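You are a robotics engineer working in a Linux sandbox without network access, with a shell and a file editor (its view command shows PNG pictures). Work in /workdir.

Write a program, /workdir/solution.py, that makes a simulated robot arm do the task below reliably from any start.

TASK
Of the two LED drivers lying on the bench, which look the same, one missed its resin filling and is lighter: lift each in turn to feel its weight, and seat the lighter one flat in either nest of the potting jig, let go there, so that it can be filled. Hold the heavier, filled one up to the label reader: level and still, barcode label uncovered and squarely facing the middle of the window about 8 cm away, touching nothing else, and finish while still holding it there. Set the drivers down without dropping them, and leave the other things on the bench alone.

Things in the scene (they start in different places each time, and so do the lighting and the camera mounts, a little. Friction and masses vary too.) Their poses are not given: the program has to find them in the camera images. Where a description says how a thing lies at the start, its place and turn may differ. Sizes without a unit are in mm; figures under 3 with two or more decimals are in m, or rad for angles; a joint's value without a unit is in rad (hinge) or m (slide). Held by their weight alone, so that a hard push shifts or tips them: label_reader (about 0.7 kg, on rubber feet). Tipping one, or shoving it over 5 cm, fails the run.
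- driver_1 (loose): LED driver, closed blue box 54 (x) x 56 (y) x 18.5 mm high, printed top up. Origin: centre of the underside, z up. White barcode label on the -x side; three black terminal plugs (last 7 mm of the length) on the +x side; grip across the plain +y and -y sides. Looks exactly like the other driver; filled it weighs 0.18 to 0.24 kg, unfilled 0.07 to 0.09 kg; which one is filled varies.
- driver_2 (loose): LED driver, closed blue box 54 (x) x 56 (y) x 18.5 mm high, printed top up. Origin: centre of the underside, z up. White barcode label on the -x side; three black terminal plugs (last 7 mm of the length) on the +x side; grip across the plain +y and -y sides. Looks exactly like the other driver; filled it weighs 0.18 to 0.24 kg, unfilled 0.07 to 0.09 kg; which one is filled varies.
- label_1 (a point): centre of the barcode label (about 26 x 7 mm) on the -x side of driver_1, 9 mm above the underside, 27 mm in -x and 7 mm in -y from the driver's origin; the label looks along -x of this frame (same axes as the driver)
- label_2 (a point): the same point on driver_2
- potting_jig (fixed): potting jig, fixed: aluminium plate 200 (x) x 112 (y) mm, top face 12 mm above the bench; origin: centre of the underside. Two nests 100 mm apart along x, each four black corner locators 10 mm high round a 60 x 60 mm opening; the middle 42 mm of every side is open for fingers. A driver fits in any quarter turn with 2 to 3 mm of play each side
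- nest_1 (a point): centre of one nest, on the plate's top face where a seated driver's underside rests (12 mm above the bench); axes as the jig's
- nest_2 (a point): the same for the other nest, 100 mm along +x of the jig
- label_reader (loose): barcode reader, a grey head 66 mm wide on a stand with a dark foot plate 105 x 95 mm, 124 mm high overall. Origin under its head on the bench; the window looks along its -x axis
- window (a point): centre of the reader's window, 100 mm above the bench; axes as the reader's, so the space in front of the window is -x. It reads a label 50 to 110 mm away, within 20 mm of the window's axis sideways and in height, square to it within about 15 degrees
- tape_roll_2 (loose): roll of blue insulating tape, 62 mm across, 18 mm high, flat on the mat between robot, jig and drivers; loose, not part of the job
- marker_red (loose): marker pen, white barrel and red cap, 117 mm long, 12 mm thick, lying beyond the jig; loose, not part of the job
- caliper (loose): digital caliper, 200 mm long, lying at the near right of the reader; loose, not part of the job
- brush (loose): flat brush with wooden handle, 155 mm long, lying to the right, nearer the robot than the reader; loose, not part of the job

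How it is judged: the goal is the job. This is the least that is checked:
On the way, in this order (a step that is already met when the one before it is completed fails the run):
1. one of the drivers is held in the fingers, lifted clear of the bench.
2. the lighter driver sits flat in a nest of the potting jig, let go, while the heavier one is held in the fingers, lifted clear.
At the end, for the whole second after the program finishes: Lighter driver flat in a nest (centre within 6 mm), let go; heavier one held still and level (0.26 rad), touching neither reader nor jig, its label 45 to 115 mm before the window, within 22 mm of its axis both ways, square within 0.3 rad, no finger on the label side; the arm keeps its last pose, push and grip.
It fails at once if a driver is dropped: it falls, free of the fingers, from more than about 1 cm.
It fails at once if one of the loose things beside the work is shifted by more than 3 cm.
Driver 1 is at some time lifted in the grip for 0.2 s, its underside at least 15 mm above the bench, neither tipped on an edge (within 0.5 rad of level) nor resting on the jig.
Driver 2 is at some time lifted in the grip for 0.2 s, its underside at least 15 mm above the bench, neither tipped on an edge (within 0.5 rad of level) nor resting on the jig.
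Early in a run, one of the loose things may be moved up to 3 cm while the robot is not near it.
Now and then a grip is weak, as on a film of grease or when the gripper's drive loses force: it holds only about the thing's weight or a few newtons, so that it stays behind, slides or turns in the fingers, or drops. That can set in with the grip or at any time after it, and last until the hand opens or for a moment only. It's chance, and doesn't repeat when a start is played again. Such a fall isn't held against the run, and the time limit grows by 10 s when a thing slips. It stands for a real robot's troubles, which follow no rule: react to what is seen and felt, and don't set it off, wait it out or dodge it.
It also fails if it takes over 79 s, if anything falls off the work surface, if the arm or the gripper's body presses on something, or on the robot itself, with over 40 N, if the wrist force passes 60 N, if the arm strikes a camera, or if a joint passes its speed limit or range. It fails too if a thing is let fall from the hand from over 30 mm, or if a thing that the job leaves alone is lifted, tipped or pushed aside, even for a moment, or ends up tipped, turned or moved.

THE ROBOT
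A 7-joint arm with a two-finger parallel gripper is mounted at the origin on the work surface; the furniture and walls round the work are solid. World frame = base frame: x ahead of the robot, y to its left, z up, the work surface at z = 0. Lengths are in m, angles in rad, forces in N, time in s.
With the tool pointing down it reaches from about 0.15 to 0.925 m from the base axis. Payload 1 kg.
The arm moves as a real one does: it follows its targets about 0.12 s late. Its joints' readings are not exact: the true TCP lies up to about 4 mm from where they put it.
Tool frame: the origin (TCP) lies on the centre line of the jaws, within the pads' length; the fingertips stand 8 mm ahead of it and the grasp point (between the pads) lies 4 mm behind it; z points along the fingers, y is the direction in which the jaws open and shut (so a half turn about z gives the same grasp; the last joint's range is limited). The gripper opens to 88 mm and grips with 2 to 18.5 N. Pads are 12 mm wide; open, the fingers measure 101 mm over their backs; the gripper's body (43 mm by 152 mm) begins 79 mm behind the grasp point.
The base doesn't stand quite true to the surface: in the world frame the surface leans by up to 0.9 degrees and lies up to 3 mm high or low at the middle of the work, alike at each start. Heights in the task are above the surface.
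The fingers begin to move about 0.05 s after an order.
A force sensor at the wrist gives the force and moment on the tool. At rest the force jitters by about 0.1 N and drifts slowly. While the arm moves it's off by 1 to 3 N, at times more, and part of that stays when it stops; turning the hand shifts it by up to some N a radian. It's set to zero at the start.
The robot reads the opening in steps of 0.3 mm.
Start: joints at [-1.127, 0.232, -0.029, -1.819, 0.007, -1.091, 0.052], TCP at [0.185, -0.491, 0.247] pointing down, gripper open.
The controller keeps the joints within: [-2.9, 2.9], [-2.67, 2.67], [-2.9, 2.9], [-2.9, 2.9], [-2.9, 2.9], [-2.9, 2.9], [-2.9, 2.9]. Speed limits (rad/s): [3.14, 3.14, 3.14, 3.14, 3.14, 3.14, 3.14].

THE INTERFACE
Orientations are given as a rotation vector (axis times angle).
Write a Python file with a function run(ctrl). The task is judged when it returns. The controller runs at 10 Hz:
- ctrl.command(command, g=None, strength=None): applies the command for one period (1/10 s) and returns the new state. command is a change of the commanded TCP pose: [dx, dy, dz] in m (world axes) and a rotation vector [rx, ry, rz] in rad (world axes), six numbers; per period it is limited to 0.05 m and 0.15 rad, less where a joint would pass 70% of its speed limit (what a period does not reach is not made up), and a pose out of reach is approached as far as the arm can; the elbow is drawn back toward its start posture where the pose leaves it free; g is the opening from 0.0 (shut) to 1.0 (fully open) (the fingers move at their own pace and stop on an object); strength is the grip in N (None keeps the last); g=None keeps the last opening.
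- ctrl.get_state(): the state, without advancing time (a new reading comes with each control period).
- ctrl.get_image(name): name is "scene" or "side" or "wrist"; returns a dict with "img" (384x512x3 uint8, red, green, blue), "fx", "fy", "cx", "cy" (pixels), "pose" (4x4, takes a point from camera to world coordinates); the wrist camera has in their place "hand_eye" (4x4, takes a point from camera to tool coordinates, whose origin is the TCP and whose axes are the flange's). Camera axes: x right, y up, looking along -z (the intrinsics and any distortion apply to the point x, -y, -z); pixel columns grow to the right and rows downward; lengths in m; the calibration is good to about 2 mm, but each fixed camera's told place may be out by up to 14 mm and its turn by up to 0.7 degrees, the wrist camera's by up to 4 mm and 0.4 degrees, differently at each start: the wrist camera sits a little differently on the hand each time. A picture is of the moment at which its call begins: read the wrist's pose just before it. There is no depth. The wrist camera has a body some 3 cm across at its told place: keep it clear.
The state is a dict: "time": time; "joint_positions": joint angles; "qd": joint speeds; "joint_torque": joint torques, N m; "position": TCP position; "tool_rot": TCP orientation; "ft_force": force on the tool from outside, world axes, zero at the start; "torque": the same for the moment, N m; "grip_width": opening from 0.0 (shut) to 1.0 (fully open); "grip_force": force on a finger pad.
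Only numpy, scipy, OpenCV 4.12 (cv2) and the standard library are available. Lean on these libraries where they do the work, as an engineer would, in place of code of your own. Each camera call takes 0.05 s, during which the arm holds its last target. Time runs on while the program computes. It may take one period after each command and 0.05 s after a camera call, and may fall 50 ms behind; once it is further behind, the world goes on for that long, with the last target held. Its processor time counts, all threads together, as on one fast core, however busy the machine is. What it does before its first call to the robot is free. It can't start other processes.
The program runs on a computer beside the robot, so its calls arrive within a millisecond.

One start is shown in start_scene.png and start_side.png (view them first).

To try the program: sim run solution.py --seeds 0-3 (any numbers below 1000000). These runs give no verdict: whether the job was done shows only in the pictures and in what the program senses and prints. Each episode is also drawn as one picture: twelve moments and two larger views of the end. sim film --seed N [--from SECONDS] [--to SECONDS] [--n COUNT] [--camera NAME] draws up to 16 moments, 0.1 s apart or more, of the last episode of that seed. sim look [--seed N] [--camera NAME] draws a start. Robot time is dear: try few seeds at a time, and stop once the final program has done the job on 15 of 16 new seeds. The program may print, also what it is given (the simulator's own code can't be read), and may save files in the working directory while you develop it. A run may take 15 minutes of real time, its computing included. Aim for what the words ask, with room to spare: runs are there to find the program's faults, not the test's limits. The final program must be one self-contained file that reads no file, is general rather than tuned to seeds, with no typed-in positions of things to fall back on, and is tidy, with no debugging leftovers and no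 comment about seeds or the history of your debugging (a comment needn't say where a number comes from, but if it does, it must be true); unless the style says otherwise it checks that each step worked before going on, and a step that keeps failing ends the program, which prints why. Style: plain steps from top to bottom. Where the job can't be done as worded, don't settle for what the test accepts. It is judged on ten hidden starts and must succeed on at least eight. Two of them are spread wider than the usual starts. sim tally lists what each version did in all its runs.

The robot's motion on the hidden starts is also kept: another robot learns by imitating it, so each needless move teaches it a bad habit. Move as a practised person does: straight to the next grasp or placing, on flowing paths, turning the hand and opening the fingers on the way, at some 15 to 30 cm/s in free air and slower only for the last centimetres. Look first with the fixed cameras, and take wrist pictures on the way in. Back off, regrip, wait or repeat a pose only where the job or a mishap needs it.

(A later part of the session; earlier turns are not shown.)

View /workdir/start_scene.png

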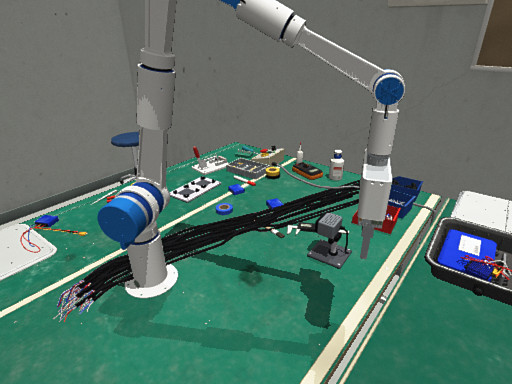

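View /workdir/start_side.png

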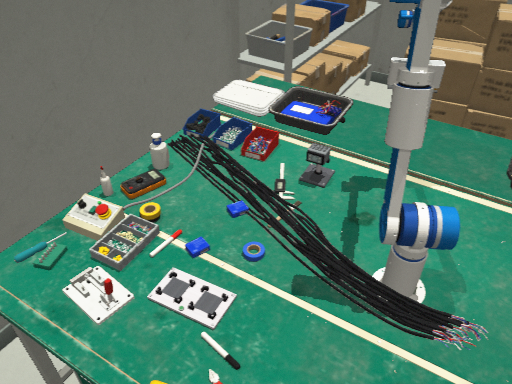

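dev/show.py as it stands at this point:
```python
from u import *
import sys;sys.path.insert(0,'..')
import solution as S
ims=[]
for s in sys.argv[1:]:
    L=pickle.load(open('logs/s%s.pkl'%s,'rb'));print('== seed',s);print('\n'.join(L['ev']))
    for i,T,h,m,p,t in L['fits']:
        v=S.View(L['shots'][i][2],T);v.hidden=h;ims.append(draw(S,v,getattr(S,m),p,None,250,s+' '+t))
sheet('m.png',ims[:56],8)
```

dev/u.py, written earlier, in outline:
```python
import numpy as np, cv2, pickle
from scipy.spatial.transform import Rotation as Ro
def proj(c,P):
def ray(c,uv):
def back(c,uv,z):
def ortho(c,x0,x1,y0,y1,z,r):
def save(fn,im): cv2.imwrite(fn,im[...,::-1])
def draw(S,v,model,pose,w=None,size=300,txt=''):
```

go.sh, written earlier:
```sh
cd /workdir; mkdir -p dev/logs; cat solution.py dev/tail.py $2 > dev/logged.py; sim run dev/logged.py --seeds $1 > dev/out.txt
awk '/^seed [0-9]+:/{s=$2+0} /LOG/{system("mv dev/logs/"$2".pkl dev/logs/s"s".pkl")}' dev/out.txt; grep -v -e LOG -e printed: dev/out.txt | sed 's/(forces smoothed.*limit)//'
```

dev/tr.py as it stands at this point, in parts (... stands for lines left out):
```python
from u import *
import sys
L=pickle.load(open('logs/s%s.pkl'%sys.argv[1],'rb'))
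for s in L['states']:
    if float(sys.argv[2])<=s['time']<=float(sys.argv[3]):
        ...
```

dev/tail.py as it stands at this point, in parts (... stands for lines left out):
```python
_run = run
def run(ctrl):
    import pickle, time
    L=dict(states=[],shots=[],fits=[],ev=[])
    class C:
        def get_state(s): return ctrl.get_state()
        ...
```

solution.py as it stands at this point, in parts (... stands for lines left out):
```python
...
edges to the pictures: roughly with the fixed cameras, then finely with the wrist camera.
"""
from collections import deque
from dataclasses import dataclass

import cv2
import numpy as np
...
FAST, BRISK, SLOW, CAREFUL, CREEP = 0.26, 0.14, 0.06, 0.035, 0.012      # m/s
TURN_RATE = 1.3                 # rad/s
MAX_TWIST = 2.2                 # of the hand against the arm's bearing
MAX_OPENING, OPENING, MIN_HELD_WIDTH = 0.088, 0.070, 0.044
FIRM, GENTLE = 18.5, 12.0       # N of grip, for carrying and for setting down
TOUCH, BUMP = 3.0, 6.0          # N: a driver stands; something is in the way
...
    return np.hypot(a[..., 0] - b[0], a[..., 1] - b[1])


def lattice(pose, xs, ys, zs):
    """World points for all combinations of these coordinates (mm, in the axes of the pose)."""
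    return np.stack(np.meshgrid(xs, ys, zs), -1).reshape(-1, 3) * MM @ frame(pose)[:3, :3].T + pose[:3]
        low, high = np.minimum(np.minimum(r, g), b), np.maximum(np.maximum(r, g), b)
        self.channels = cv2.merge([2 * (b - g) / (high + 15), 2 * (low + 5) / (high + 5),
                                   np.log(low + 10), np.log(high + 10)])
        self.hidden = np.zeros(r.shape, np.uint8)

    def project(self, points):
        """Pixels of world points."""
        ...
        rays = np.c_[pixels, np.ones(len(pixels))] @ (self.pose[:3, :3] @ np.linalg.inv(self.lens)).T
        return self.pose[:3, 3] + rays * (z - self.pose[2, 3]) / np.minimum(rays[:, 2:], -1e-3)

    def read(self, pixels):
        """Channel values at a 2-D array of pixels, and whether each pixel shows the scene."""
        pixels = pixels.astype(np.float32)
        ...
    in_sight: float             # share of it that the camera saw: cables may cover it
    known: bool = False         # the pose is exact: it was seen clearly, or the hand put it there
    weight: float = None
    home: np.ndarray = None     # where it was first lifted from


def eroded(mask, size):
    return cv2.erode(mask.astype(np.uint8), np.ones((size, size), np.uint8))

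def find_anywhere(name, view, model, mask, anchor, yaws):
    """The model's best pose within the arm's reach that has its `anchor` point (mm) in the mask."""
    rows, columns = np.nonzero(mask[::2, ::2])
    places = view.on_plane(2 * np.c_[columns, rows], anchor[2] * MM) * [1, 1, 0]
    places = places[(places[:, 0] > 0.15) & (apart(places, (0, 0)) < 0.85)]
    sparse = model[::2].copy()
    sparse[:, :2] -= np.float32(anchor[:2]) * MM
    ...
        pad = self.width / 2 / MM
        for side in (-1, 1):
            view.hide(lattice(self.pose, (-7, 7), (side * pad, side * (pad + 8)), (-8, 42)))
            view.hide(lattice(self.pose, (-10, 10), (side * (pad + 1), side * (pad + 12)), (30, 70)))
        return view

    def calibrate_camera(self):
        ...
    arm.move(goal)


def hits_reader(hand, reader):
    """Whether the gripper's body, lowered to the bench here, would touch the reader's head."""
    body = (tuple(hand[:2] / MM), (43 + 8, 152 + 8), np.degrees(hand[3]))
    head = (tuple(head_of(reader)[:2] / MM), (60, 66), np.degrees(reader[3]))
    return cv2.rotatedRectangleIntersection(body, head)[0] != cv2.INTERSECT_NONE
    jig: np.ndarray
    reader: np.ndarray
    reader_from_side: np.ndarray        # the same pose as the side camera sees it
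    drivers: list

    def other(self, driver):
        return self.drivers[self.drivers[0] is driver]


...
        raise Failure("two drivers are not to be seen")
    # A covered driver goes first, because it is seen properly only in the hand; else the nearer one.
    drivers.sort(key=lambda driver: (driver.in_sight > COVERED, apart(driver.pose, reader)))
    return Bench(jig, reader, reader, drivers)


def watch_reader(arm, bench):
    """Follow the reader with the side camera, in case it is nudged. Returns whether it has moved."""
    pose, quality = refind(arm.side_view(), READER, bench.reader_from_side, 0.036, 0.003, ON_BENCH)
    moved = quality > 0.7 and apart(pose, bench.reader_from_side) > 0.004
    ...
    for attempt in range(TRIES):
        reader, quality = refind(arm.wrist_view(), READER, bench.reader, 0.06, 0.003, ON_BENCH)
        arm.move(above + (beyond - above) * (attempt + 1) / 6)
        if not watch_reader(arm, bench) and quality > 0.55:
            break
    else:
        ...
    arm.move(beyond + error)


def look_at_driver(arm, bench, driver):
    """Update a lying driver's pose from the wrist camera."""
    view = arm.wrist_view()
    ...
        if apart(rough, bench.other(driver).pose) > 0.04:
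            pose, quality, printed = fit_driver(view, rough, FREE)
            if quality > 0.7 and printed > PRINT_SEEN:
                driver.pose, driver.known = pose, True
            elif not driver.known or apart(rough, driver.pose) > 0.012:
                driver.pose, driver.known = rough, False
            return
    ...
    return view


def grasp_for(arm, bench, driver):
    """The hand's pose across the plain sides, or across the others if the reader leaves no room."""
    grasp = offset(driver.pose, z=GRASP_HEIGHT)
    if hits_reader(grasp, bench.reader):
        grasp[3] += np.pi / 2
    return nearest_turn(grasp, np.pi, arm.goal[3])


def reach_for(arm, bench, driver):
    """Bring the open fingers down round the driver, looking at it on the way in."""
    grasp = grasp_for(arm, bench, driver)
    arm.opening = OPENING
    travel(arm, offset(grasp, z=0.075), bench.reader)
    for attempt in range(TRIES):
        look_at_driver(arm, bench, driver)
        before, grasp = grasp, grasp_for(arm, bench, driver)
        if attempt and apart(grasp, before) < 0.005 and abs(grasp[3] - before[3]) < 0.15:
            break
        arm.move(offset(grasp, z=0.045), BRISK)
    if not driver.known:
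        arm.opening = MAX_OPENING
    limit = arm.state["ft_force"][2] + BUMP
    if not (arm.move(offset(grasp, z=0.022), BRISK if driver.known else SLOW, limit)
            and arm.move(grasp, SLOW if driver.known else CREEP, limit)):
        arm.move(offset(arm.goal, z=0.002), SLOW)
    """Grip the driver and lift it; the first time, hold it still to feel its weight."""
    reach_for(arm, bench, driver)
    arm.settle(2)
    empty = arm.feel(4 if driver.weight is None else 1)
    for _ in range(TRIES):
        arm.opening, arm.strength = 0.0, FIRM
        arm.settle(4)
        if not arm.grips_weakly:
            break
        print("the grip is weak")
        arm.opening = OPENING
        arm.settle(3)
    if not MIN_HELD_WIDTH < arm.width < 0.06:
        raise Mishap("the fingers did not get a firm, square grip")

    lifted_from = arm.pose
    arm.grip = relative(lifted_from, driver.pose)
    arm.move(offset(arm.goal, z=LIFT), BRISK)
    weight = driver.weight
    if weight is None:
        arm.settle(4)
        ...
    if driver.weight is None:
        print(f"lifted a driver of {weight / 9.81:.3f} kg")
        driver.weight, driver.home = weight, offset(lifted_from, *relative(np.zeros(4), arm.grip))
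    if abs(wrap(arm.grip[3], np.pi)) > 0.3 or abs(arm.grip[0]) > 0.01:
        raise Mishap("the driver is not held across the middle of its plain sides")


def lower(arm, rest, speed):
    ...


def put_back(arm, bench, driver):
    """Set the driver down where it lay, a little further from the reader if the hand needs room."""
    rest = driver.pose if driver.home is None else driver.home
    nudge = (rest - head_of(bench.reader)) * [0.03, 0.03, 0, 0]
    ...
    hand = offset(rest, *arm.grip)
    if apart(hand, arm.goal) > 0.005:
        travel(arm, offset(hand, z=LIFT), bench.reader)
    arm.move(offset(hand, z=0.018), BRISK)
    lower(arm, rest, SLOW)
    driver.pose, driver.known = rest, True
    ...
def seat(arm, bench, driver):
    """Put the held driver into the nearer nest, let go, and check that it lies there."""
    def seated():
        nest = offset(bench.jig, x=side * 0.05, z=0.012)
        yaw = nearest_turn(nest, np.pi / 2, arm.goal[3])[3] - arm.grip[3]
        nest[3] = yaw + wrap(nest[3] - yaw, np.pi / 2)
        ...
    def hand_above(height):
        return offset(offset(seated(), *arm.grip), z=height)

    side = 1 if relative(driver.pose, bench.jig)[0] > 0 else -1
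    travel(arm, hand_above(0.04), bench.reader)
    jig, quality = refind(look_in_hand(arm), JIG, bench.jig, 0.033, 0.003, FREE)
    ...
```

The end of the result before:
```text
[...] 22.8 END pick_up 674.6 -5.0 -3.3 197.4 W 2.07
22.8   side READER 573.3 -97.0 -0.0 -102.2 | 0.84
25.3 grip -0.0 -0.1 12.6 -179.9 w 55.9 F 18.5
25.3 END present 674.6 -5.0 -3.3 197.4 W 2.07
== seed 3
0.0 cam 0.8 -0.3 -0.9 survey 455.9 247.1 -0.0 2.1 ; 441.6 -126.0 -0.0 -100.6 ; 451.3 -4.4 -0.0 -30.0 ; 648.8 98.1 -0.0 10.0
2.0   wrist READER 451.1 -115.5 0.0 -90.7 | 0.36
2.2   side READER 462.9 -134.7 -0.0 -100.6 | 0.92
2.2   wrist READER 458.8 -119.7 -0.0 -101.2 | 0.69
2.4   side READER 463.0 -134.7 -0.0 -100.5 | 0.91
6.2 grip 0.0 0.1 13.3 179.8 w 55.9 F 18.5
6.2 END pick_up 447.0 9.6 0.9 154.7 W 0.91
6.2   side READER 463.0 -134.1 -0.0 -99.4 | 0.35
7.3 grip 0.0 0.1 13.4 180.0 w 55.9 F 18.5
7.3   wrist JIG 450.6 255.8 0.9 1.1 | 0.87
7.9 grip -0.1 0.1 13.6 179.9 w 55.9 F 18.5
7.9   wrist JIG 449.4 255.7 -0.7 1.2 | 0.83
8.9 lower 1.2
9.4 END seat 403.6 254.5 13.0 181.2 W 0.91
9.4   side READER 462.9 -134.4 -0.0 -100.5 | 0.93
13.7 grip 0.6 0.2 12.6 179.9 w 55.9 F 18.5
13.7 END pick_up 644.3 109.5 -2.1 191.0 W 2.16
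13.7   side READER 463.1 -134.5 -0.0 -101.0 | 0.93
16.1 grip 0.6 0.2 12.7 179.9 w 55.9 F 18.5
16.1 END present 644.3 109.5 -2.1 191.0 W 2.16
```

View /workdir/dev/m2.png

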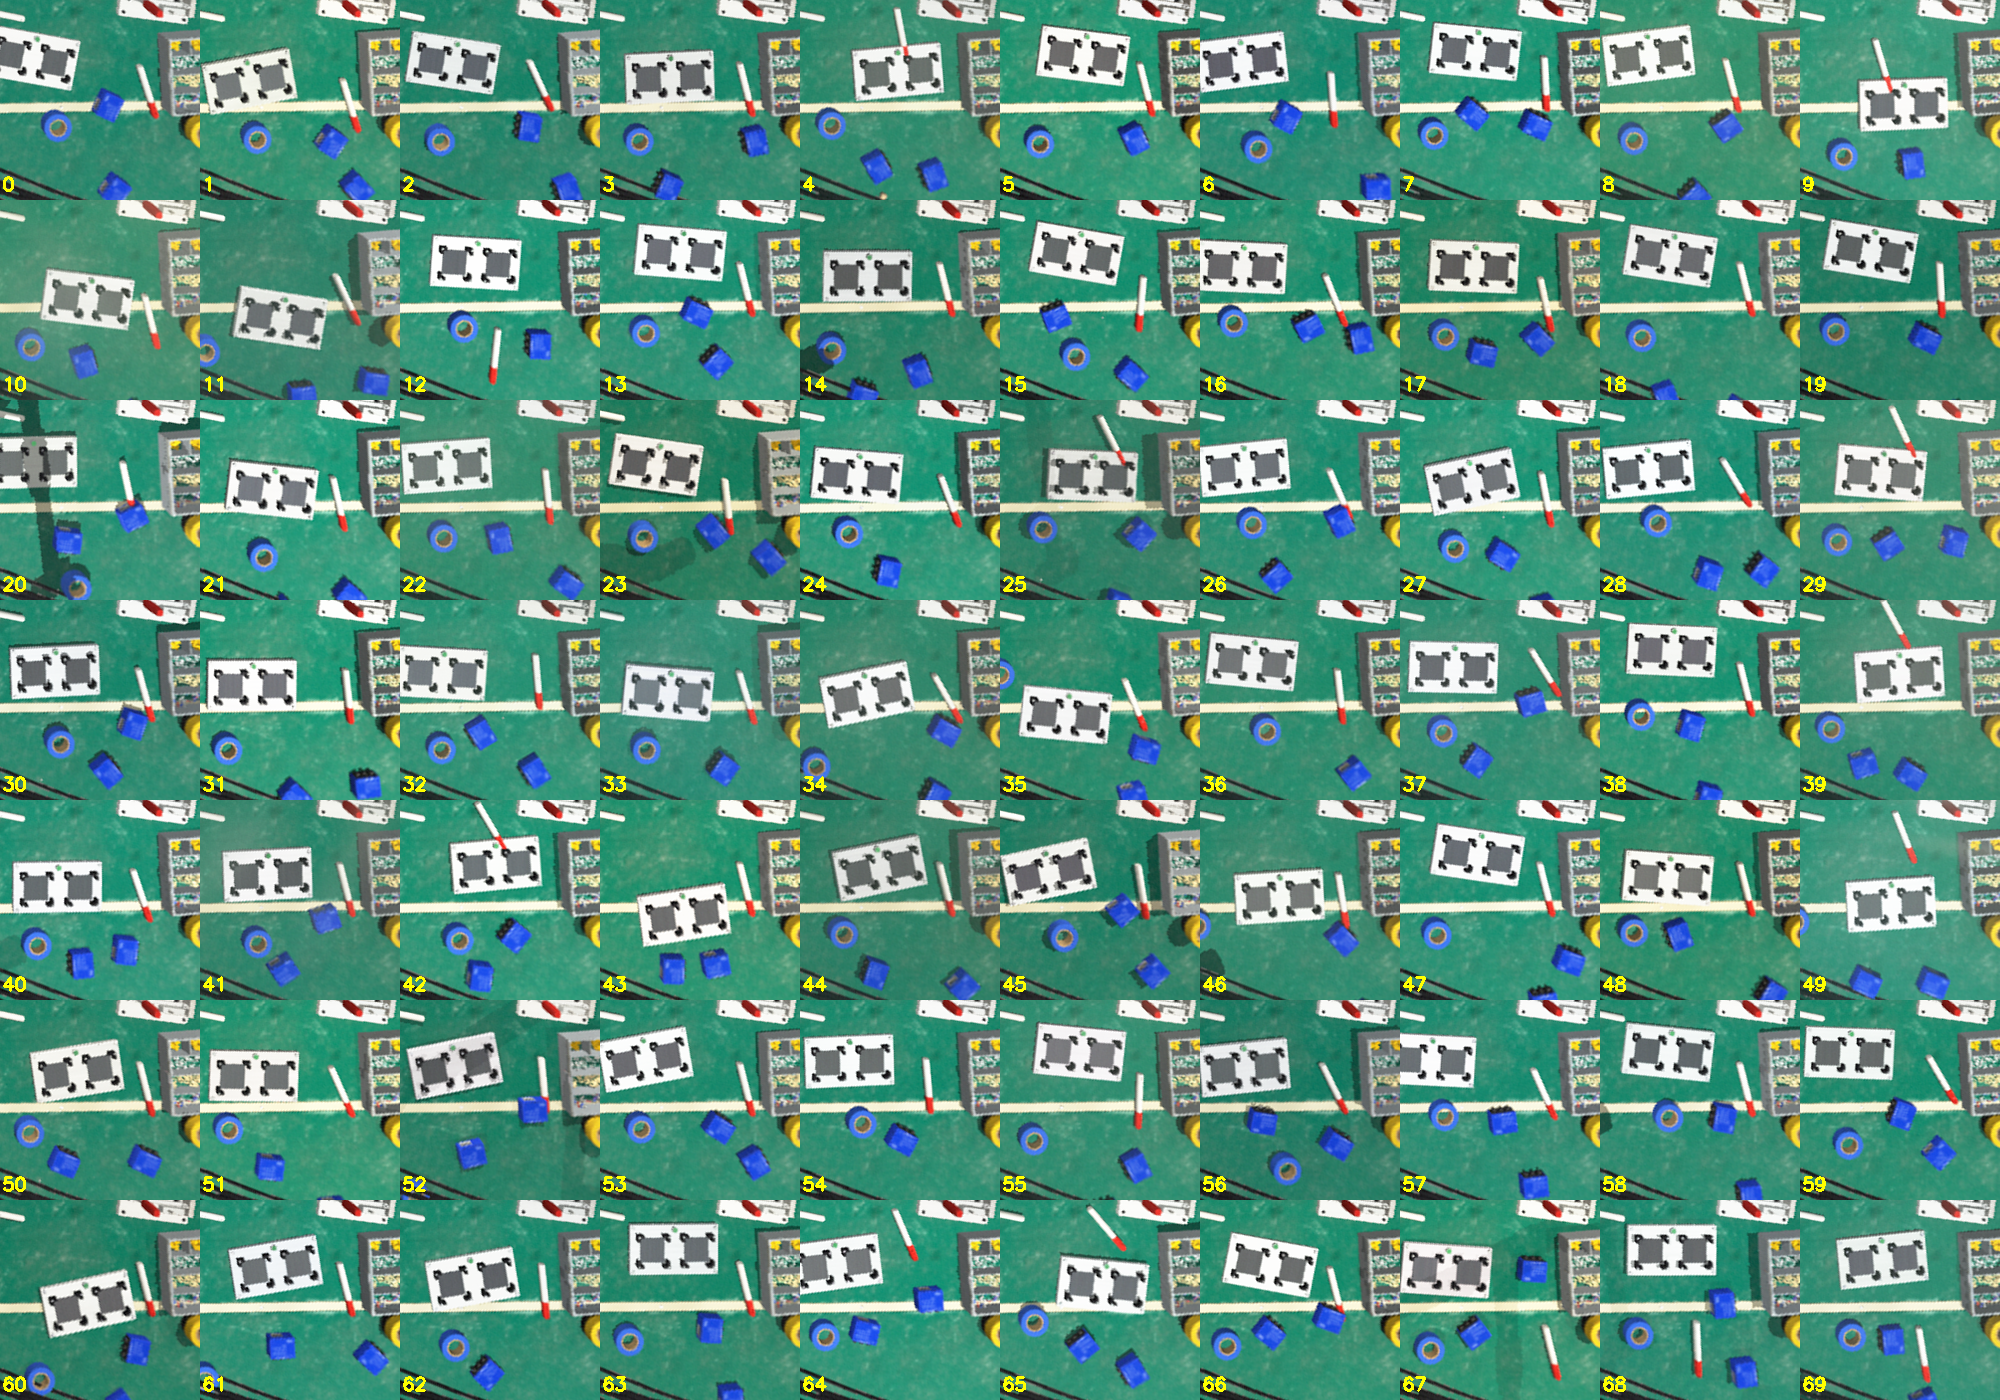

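```bash
cd /workdir; python3 - <<'E'
s=open('solution.py').read()
def rep(a,b):
    global s
    assert a in s,a
    s=s.replace(a,b)
rep("import dataclass\n","import dataclass, field\n")
rep("""    home: np.ndarray = None     # where it was first lifted from
""","""    home: np.ndarray = None     # where it was first lifted from
    clutter: np.ndarray = field(default_factory=lambda: np.zeros((0, 3)))      # points on things beside it
""")
rep("""        self.hidden = np.zeros(r.shape, np.uint8)
""","""        self.red = r > 1.7 * np.maximum(g, b) + 10
        self.hidden = np.zeros(r.shape, np.uint8)
""")
rep('''    def read(self''','''    def points(self, mask, z):
        """World points at height z for every second pixel of the mask."""
        rows, columns = np.nonzero(((mask > 0) & (self.hidden == 0))[::2, ::2])
        return self.on_plane(2 * np.c_[columns, rows], z)

    def read(self''')
rep("""    rows, columns = np.nonzero(mask[::2, ::2])
    places = view.on_plane(2 * np.c_[columns, rows], anchor[2] * MM) * [1, 1, 0]
""","""    places = view.points(mask, anchor[2] * MM) * [1, 1, 0]
""")
rep('''def lattice(''','''def within(points, pose, half_x, half_y):
    """Which world points lie over the rectangle with these half sizes round the pose."""
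    return (abs((points - pose[:3]) @ frame(pose[:4])[:3, :2]) < (half_x, half_y)).all(1)


def lattice(''')
rep("""(side * (pad + 1), side * (pad + 12)), (30, 70)))
""","""(side * (pad + 1), side * (pad + 14)), (25, 70)))
            view.hide(lattice(self.pose, (-12, 12), (side * pad, side * (pad + 50)), (48, 70)))
""")
rep("""    drivers: list

""","""    drivers: list
    nests: list                         # x of the usable nests in the jig's axes

""")
rep("""    return Bench(jig, reader, reader, drivers)
""","""    # If the marker's red cap lies on the jig, only the nest further from it is used.
    nests, cap = [-0.05, 0.05], view.points(view.red, 0.02)
    cap = cap[within(cap, jig, 0.1, 0.056)]
    if len(cap):
        nests = [max(nests, key=lambda x: apart(cap, offset(jig, x=x)).min())]
    return Bench(jig, reader, reader, drivers, nests)
""")
rep("x=side * 0.05, z=0.012","x=nest_x, z=0.012")
rep("side = 1 if relative(driver.pose, bench.jig)[0] > 0 else -1","nest_x = min(bench.nests, key=lambda x: apart(arm.goal, offset(bench.jig, x=x)))")
rep('''def look_at_driver(''','''def clutter_round(view, pose):
    """Points on the red, white and blue things beside a driver, and on anything red that leans on it."""
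    cap = view.points(eroded(view.red, 3), pose[2] + 0.008)
    white = (view.channels[..., GREY] > 1.8) & (view.image.min(2) > 80)
    view.hide(lattice(pose, (-25, 32), (-30, 30), (0, 19)))
    others = cv2.morphologyEx(np.uint8(white | (view.channels[..., BLUE] > 0.7)), cv2.MORPH_OPEN, np.ones((9, 9)))
    points = np.vstack([cap, view.points(others, pose[2] + 0.008)])
    return points[apart(points, pose) < 0.1]


def look_at_driver(''')
rep("driver.pose, driver.known = pose, True\n            elif","driver.pose, driver.known, driver.clutter = pose, True, clutter_round(view, pose)\n            elif")
a=s.index('def grasp_for(');b=s.index('def reach_for')
s=s[:a]+'''def grasp_for(arm, bench, driver):
    """The hand's pose and opening: across the plain sides if there is room, else across the other two."""
    options = [(offset(driver.pose, x=x, z=GRASP_HEIGHT, yaw=yaw), opening)
               for x, yaw in [(0, 0), (0.007, 0), (-0.007, 0), (PLUG_LENGTH / 2, np.pi / 2)]
               for opening in (OPENING, NARROW_OPENING)]

    def hindrance(option):
        hand, opening = option
        under_fingers = within(driver.clutter, hand, 0.009, opening / 2 + 0.009)
        return hits_reader(hand, bench.reader), under_fingers.sum() // 3

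    grasp, opening = min(options, key=hindrance)
    return nearest_turn(grasp, np.pi, arm.goal[3]), opening


def free_spot(bench, driver, near):
    """The nearest pose to `near` that leaves room for the fingers all round the driver."""
    spots = [np.r_[place, near[3]] for place in sorted(grid(near, 0.04, 0.005), key=lambda p: apart(p, near))]
    return next((spot for spot in spots if (apart(driver.clutter, spot) < 0.048).sum() < 3
                 and not hits_reader(spot, bench.reader, margin=8)), near)


'''+s[b:]
rep("def hits_reader(hand, reader):","def hits_reader(hand, reader, margin=4):");rep("(43 + 8, 152 + 8)","(43 + 2 * margin, 152 + 2 * margin)")
rep("lowered to the bench here, would touch the reader's head","lowered to the bench here, comes within `margin` mm of the reader")
rep("""    grasp = grasp_for(arm, bench, driver)
    arm.opening = OPENING
""","""    grasp, arm.opening = grasp_for(arm, bench, driver)
""")
rep("before, grasp = grasp, grasp_for(arm, bench, driver)","before = grasp\n        grasp, arm.opening = grasp_for(arm, bench, driver)")
rep("""    empty = arm.feel(4 if driver.weight is None else 1)
""","""    empty, opening = arm.feel(4 if driver.weight is None else 1), arm.opening
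""")
rep("""        arm.opening = OPENING
        arm.settle(3)
    if not MIN""","""        arm.opening = opening
        arm.settle(3)
    if not MIN""")
rep("""    arm.move(offset(arm.goal, z=LIFT), BRISK)
""","""    if within(driver.clutter, driver.pose, 0.022, 0.026).sum() > 5:
        # Something leans on the driver: draw the driver out from under it, so as not to lift it too.
        arm.move(offset(arm.goal + free_spot(bench, driver, driver.pose) - driver.pose, z=MM), CAREFUL)
    arm.move(offset(arm.goal, z=LIFT), BRISK)
""")
rep("""    if abs(wrap(arm.grip[3], np.pi)) > 0.3 or abs(arm.grip[0]) > 0.01:
        raise Mishap("the driver is not held across the middle of its plain sides")
""","""    if apart(arm.grip, (0, 0)) > 0.012:
        raise Mishap("the driver is held too far from its middle")
""")
rep("""    watch_reader(arm, bench)
    label =""","""    if abs(wrap(arm.grip[3], np.pi)) > 0.3:
        raise Mishap("a finger covers the label")
    watch_reader(arm, bench)
    label =""")
a=s.index('    """Set the driver down where');b=s.index('    arm.move(offset(hand, z=0.018)')
s=s[:a]+'''    """Set the driver down where it lay, or a little aside if the hand needs more room there."""
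    rest = free_spot(bench, driver, driver.pose if driver.home is None else driver.home)
    hand = offset(rest, *arm.grip)
    if apart(hand, arm.goal) > 0.005:
        travel(arm, offset(hand, z=LIFT), bench.reader)
'''+s[b:]
rep("MAX_OPENING, OPENING, MIN_HELD_WIDTH = 0.088, 0.070, 0.044","MAX_OPENING, OPENING, NARROW_OPENING, MIN_HELD_WIDTH = 0.088, 0.070, 0.063, 0.044")
open('solution.py','w').write(s)
E
cd dev; python3 tr.py 2 6.4 7.7; python3 show.py 2 | sed -n 6,20p;  python3 tr.py 2 9.6 12
cat >> tail.py <<'E'
_cr=clutter_round
def clutter_round(v,p):
    import pickle
    r=_cr(v,p);CL.append((v.image,v.project(r) if len(r) else r));return r
CL=[]
E
sed -i "s/L=dict(states/L=dict(cl=CL,states/" tail.py
cat > cl.py <<'E'
from u import *
import sys
ims=[]
for s in sys.argv[1:]:
    for im,p in pickle.load(open('logs/s%s.pkl'%s,'rb'))['cl']:
        if len(p)==0: continue
        im=im.copy();p=p.round().astype(int);im[p[:,1],p[:,0]]=(255,0,255);cv2.putText(im,s,(2,20),0,.7,(255,255,0),2);ims.append(im)
sheet('m2.png',ims[:20],4)
E
for s in 20 26 52; do bash go.sh $s; done; python3 show.py 20 26 52 | grep -v READER; python3 cl.py 20 26 52
```

View /workdir/dev/m2.png

```text
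6.44 [674.3  -3.7  49.8] F [-0.03  0.4  -1.98] w 55.9 gf 18.5 g 0.00 [-19.24   6.47] tilt 0.10
6.54 [674.4  -3.7  50.1] F [ 0.1   0.2  -2.11] w 55.9 gf 18.5 g 0.00 [-18.06   6.46] tilt 0.12
6.64 [674.5  -3.7  50.3] F [-0.23  0.26 -2.05] w 55.9 gf 18.5 g 0.00 [-16.98   6.46] tilt 0.14
6.79 [674.3  -3.7  49.6] F [ 0.05  0.55 -1.99] w 55.9 gf 18.5 g 0.00 [-16.5    6.28] tilt 0.08
6.89 [674.7  -3.8  47.2] F [ 0.16  0.31 -1.32] w 55.9 gf 18.5 g 0.00 [-16.14   5.7 ] tilt 0.13
6.99 [675.5  -3.9  42.5] F [-0.04 -0.08 -1.65] w 55.9 gf 12.0 g 0.00 [-16.46   4.48] tilt 0.20
7.09 [675.6  -4.   35.3] F [-0.08  0.36 -1.8 ] w 55.9 gf 12.0 g 0.00 [-16.49   4.52] tilt 0.20
7.19 [674.7  -4.1  26.4] F [ 0.26  0.27 -1.91] w 55.5 gf 12.0 g 0.00 [-18.13   4.89] tilt 0.09
7.29 [674.1  -4.1  19. ] F [-0.38 -0.02 -1.69] w 55.5 gf 12.0 g 0.00 [-19.12   4.84] tilt 0.02
7.39 [674.5  -4.1  14.8] F [-1.16  0.54  7.97] w 55.5 gf 12.0 g 0.00 [-16.55   4.3 ] tilt 0.06
7.49 [675.3  -4.1  14.2] F [-0.07  0.44  0.26] w 59.9 gf 0.0 g 0.80 [-18.36   4.26] tilt 0.22
7.59 [674.5  -4.2  14. ] F [-0.04  0.31  0.22] w 68.5 gf 0.0 g 0.80 [-20.16   4.61] tilt 0.10
7.69 [673.6  -4.2  14.2] F [-0.29  0.29 -0.2 ] w 69.8 gf 0.0 g 0.80 [-23.35   5.16] tilt 0.05
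2.7   side READER 573.1 -96.7 -0.0 -101.8 | 0.85
3.5   wrist DRIVER 674.8 -3.2 -1.7 197.4 | 0.96 1.02
3.8   wrist DRIVER 674.2 -3.2 -3.0 197.2 | 0.80 0.92
6.6   wrist DRIVER 674.4 -3.8 37.8 197.2 0.1 | 0.88 0.86
6.6 grip -0.1 -0.0 12.5 -180.0 w 55.9 F 18.5
6.6 END pick_up 674.2 -3.2 -3.0 197.2 W 2.07
7.4 lower 5.5
7.9 END put_back 674.0 -3.7 -3.2 197.2 W 2.07
8.6   wrist DRIVER 586.8 142.9 0.4 -10.4 | 0.76 0.92
8.8   wrist DRIVER 583.7 143.2 -2.1 169.6 | 0.92 0.84
11.7   wrist DRIVER 584.6 142.5 32.1 169.5 3.7 | 0.89 0.76
12.6 lower 1.1
13.1 END put_back 583.7 143.2 -2.1 169.6 W 0.00
13.1 END recover 583.7 143.2 -2.1 169.6 W 0.00
13.2   wrist DRIVER 583.8 142.8 -1.3 169.5 | 0.91 0.73
9.69 [583.9 142.7  15.3] F [ 0.34  0.01 -0.1 ] w 69.8 gf 0.0 g 0.80 [-15.29   3.51] tilt 0.07
9.79 [583.9 142.7  12.4] F [-0.06  0.03  0.07] w 69.8 gf 0.0 g 0.80 [-15.43   3.49] tilt 0.07
9.89 [583.9 142.7  10.9] F [-0.01  0.29 -0.2 ] w 69.8 gf 0.0 g 0.80 [-15.5    3.48] tilt 0.07
9.99 [583.9 142.7  10.5] F [-0.05  0.32  0.03] w 69.8 gf 0.0 g 0.80 [-15.16   3.37] tilt 0.08
10.09 [584.  142.7  10.4] F [0.05 0.11 0.07] w 69.8 gf 0.0 g 0.80 [-15.44   3.41] tilt 0.08
10.19 [583.9 142.7  10.3] F [-0.08  0.12 -0.04] w 65.8 gf 0.0 g 0.00 [-15.89   3.4 ] tilt 0.07
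10.29 [583.9 142.7  10.2] F [-0.36  0.15  0.76] w 55.9 gf 18.5 g 0.00 [-16.25   3.31] tilt 0.06
10.39 [583.9 142.7  10.2] F [-0.79  0.28  2.53] w 55.9 gf 18.5 g 0.00 [-16.75   3.15] tilt 0.06
10.49 [584.  142.7  10.2] F [-1.17 -0.    3.46] w 55.9 gf 18.5 g 0.00 [-17.29   3.01] tilt 0.06
10.59 [584.  142.7  10.2] F [ 0.1   0.1  -0.82] w 55.9 gf 18.5 g 0.00 [-20.98   3.4 ] tilt 0.07
10.69 [582.8 142.6  12.2] F [ 0.57  0.86 -0.93] w 55.9 gf 18.5 g 0.00 [-22.74   4.25] tilt 0.12
10.79 [581.9 142.2  18.3] F [-0.22 -0.08 -1.14] w 55.9 gf 18.5 g 0.00 [-22.13   5.76] tilt 0.21
10.89 [582.3 142.2  28. ] F [-0.36  0.21 -0.04] w 55.9 gf 18.5 g 0.00 [-20.48   5.52] tilt 0.13
10.99 [583.5 142.6  38.4] F [ 0.37  0.18 -0.65] w 55.9 gf 18.5 g 0.00 [-18.4    5.23] tilt 0.05
11.09 [584.  142.7  45.8] F [-0.37  0.38 -0.45] w 55.9 gf 18.5 g 0.00 [-17.81   5.25] tilt 0.12
11.19 [584.1 142.8  49.6] F [-0.04  0.19 -0.03] w 55.9 gf 4.3 g 0.00 [-17.58   5.26] tilt 0.13
11.29 [583.8 142.7  50.2] F [-0.1   0.34 -0.65] w 55.5 gf 18.5 g 0.00 [-19.13   5.53] tilt 0.07
11.39 [583.7 142.7  50.1] F [-0.16  0.18 -0.77] w 55.5 gf 18.5 g 0.00 [-19.15   5.46] tilt 0.05
11.49 [583.7 142.7  50.1] F [-0.18  0.26 -0.84] w 55.5 gf 18.5 g 0.00 [-19.49   5.42] tilt 0.05
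11.59 [583.8 142.7  50.1] F [ 0.01  0.24 -0.8 ] w 55.5 gf 18.5 g 0.00 [-19.89   5.36] tilt 0.05
11.69 [583.9 142.7  50.2] F [-0.1   0.06 -0.73] w 55.5 gf 18.5 g 0.00 [-19.45   5.26] tilt 0.06
11.84 [584.1 142.8  50.3] F [-0.05 -0.02 -0.79] w 55.5 gf 18.5 g 0.00 [-14.22   4.49] tilt 0.10
11.94 [585.4 143.2  48.7] F [ 0.35  0.07 -0.18] w 55.5 gf 12.0 g 0.00 [-12.61   3.48] tilt 0.32
seed 20: ran (19.1 s, 0.35 s of it while the program computed)
  peaks : {'wrist_N': 11.44, 'joint_speed': 0.5}
    lifted a driver of 0.085 kg
    the grip is weak
    lifted a driver of 0.236 kg
    done: the lighter driver is in its nest, the heavier one is before the reader
seed 20 drawn, picture: /workdir/pics/film_10_20.png
1 run
seed 26: ran (4.35 s, 0.25 s of it while the program computed)
  peaks : {'wrist_N': 0.64, 'joint_speed': 0.15}
    stopped: the wrist camera does not find the reader
seed 26 drawn, picture: /workdir/pics/film_11_26.png
1 run
seed 52: ran (25.22 s, 0.32 s of it while the program computed)
  peaks : {'wrist_N': 4.94, 'joint_speed': 0.35}
    lifted a driver of 0.082 kg
    lifted a driver of 0.232 kg
    a finger covers the label
    done: the lighter driver is in its nest, the heavier one is before the reader
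seed 52 drawn, picture: /workdir/pics/film_12_52.png
1 run
== seed 20
0.0 cam 0.8 -0.2 -0.8 survey 377.9 283.3 -0.0 1.1 ; 496.5 -186.8 -0.0 -75.6 ; 457.2 105.7 -0.0 -90.0 ; 604.7 158.2 -0.0 -60.0
3.6   wrist DRIVER 447.2 113.4 2.7 262.7 | 0.98 0.74
3.9   wrist DRIVER 446.3 114.2 1.2 262.5 | 0.98 0.73
6.8   wrist DRIVER 446.9 113.6 41.5 -97.6 -0.3 | 0.97 0.72
6.8 grip -0.1 -0.3 12.7 0.1 w 55.5 F 18.5
6.8 END pick_up 446.3 114.2 1.2 262.5 W 0.83
7.5   wrist DRIVER 430.7 224.0 48.2 -92.3 -0.2 | 0.97 0.69
7.5 grip -0.0 -0.3 12.7 0.2 w 55.5 F 18.5
7.5   wrist JIG 366.7 294.0 -0.0 -0.5 | 0.86
8.1   wrist DRIVER 416.4 296.8 33.4 -90.0 -0.1 | 0.97 0.63
8.1 grip 0.2 -0.2 13.2 0.1 w 55.5 F 18.5
8.1   wrist JIG 365.6 292.1 1.3 -0.1 | 0.96
9.3 lower -0.4
9.8   wrist DRIVER 416.0 295.1 13.3 -90.0 | 0.96 0.64
9.8 END seat 416.0 295.1 13.3 -90.0 W 0.83
10.8   wrist DRIVER 592.4 166.9 -2.2 -66.7 | 1.00 0.72
11.1   wrist DRIVER 592.8 166.9 -1.2 -66.8 | 0.98 0.68
14.7   wrist DRIVER 593.2 166.3 39.0 -66.8 0.2 | 0.97 0.70
14.7 grip -0.2 -0.2 12.3 -0.0 w 55.9 F 18.5
14.7 END pick_up 592.8 166.9 -1.2 -66.8 W 2.32
17.8   wrist DRIVER 450.0 -104.8 92.3 104.4 0.3 | 0.97 0.91
17.8 grip -0.3 -0.3 12.1 -0.2 w 55.9 F 18.5
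17.8 END present 592.8 166.9 -1.2 -66.8 W 2.32
== seed 26
0.0 cam -2.5 -1.2 -0.3 survey 390.2 281.1 -0.0 5.3 ; 541.3 -106.2 -0.0 -100.0 ; 460.8 39.9 -0.0 -50.0 ; 603.3 159.9 -0.0 30.0
== seed 52
0.0 cam -2.0 -0.8 3.7 survey 426.9 271.3 0.0 10.4 ; 629.1 -113.5 -0.0 -93.1 ; 463.0 71.4 0.0 -80.0 ; 605.5 166.4 0.0 -90.0
3.9   wrist DRIVER 456.0 84.5 1.9 -77.8 | 0.98 0.86
4.2   wrist DRIVER 455.6 84.5 1.7 -77.9 | 0.98 0.84
7.0   wrist DRIVER 456.2 84.1 41.5 -78.0 -0.1 | 0.94 0.78
7.0 grip 0.0 -0.2 13.1 0.1 w 55.5 F 18.5
7.0 END pick_up 455.6 84.5 1.7 -77.9 W 0.80
7.9   wrist DRIVER 401.1 209.7 47.9 -79.3 -0.5 | 0.94 0.72
7.9 grip -0.2 -0.3 12.9 0.2 w 55.5 F 18.5
7.9   wrist JIG 417.7 283.8 0.5 9.7 | 0.83
8.5   wrist DRIVER 369.2 279.4 34.2 -79.9 0.6 | 0.94 0.70
8.5 grip 0.6 -0.1 14.0 0.2 w 55.5 F 18.5
8.5   wrist JIG 417.0 282.4 0.3 9.9 | 0.94
9.7 lower -2.0
10.2   wrist DRIVER 367.6 276.4 13.8 -80.0 | 0.96 0.72
10.2 END seat 367.6 276.4 13.8 -80.0 W 0.80
11.3   wrist DRIVER 594.4 181.4 -1.4 -87.3 | 0.98 0.82
12.7   wrist DRIVER 593.4 181.4 -2.1 -87.2 | 0.82 0.83
15.5   wrist DRIVER 594.3 181.2 39.2 272.6 0.7 | 0.89 0.85
15.5 grip 3.7 -0.5 11.9 90.3 w 53.9 F 18.5
15.5 END pick_up 593.4 181.4 -2.1 -87.2 W 2.28
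16.7 lower 0.2
17.2 END put_back 574.0 176.1 -1.6 -87.4 W 2.28
17.2 END recover 574.0 176.1 -1.6 -87.4 W 2.28
18.5   wrist DRIVER 574.3 174.9 -1.2 -87.2 | 0.88 0.89
18.7   wrist DRIVER 574.4 174.7 -1.4 -87.3 | 0.93 0.88
20.5   wrist DRIVER 574.2 174.6 16.2 273.2 0.2 | 0.88 0.88
20.5 grip 0.5 0.0 12.6 179.5 w 55.9 F 18.5
20.5 END pick_up 574.4 174.7 -1.4 -87.3 W 2.28
23.9   wrist DRIVER 644.9 -1.6 92.0 84.6 1.1 | 0.88 0.90
23.9 grip 0.7 0.0 12.4 179.5 w 55.9 F 18.5
23.9 END present 574.4 174.7 -1.4 -87.3 W 2.28
```

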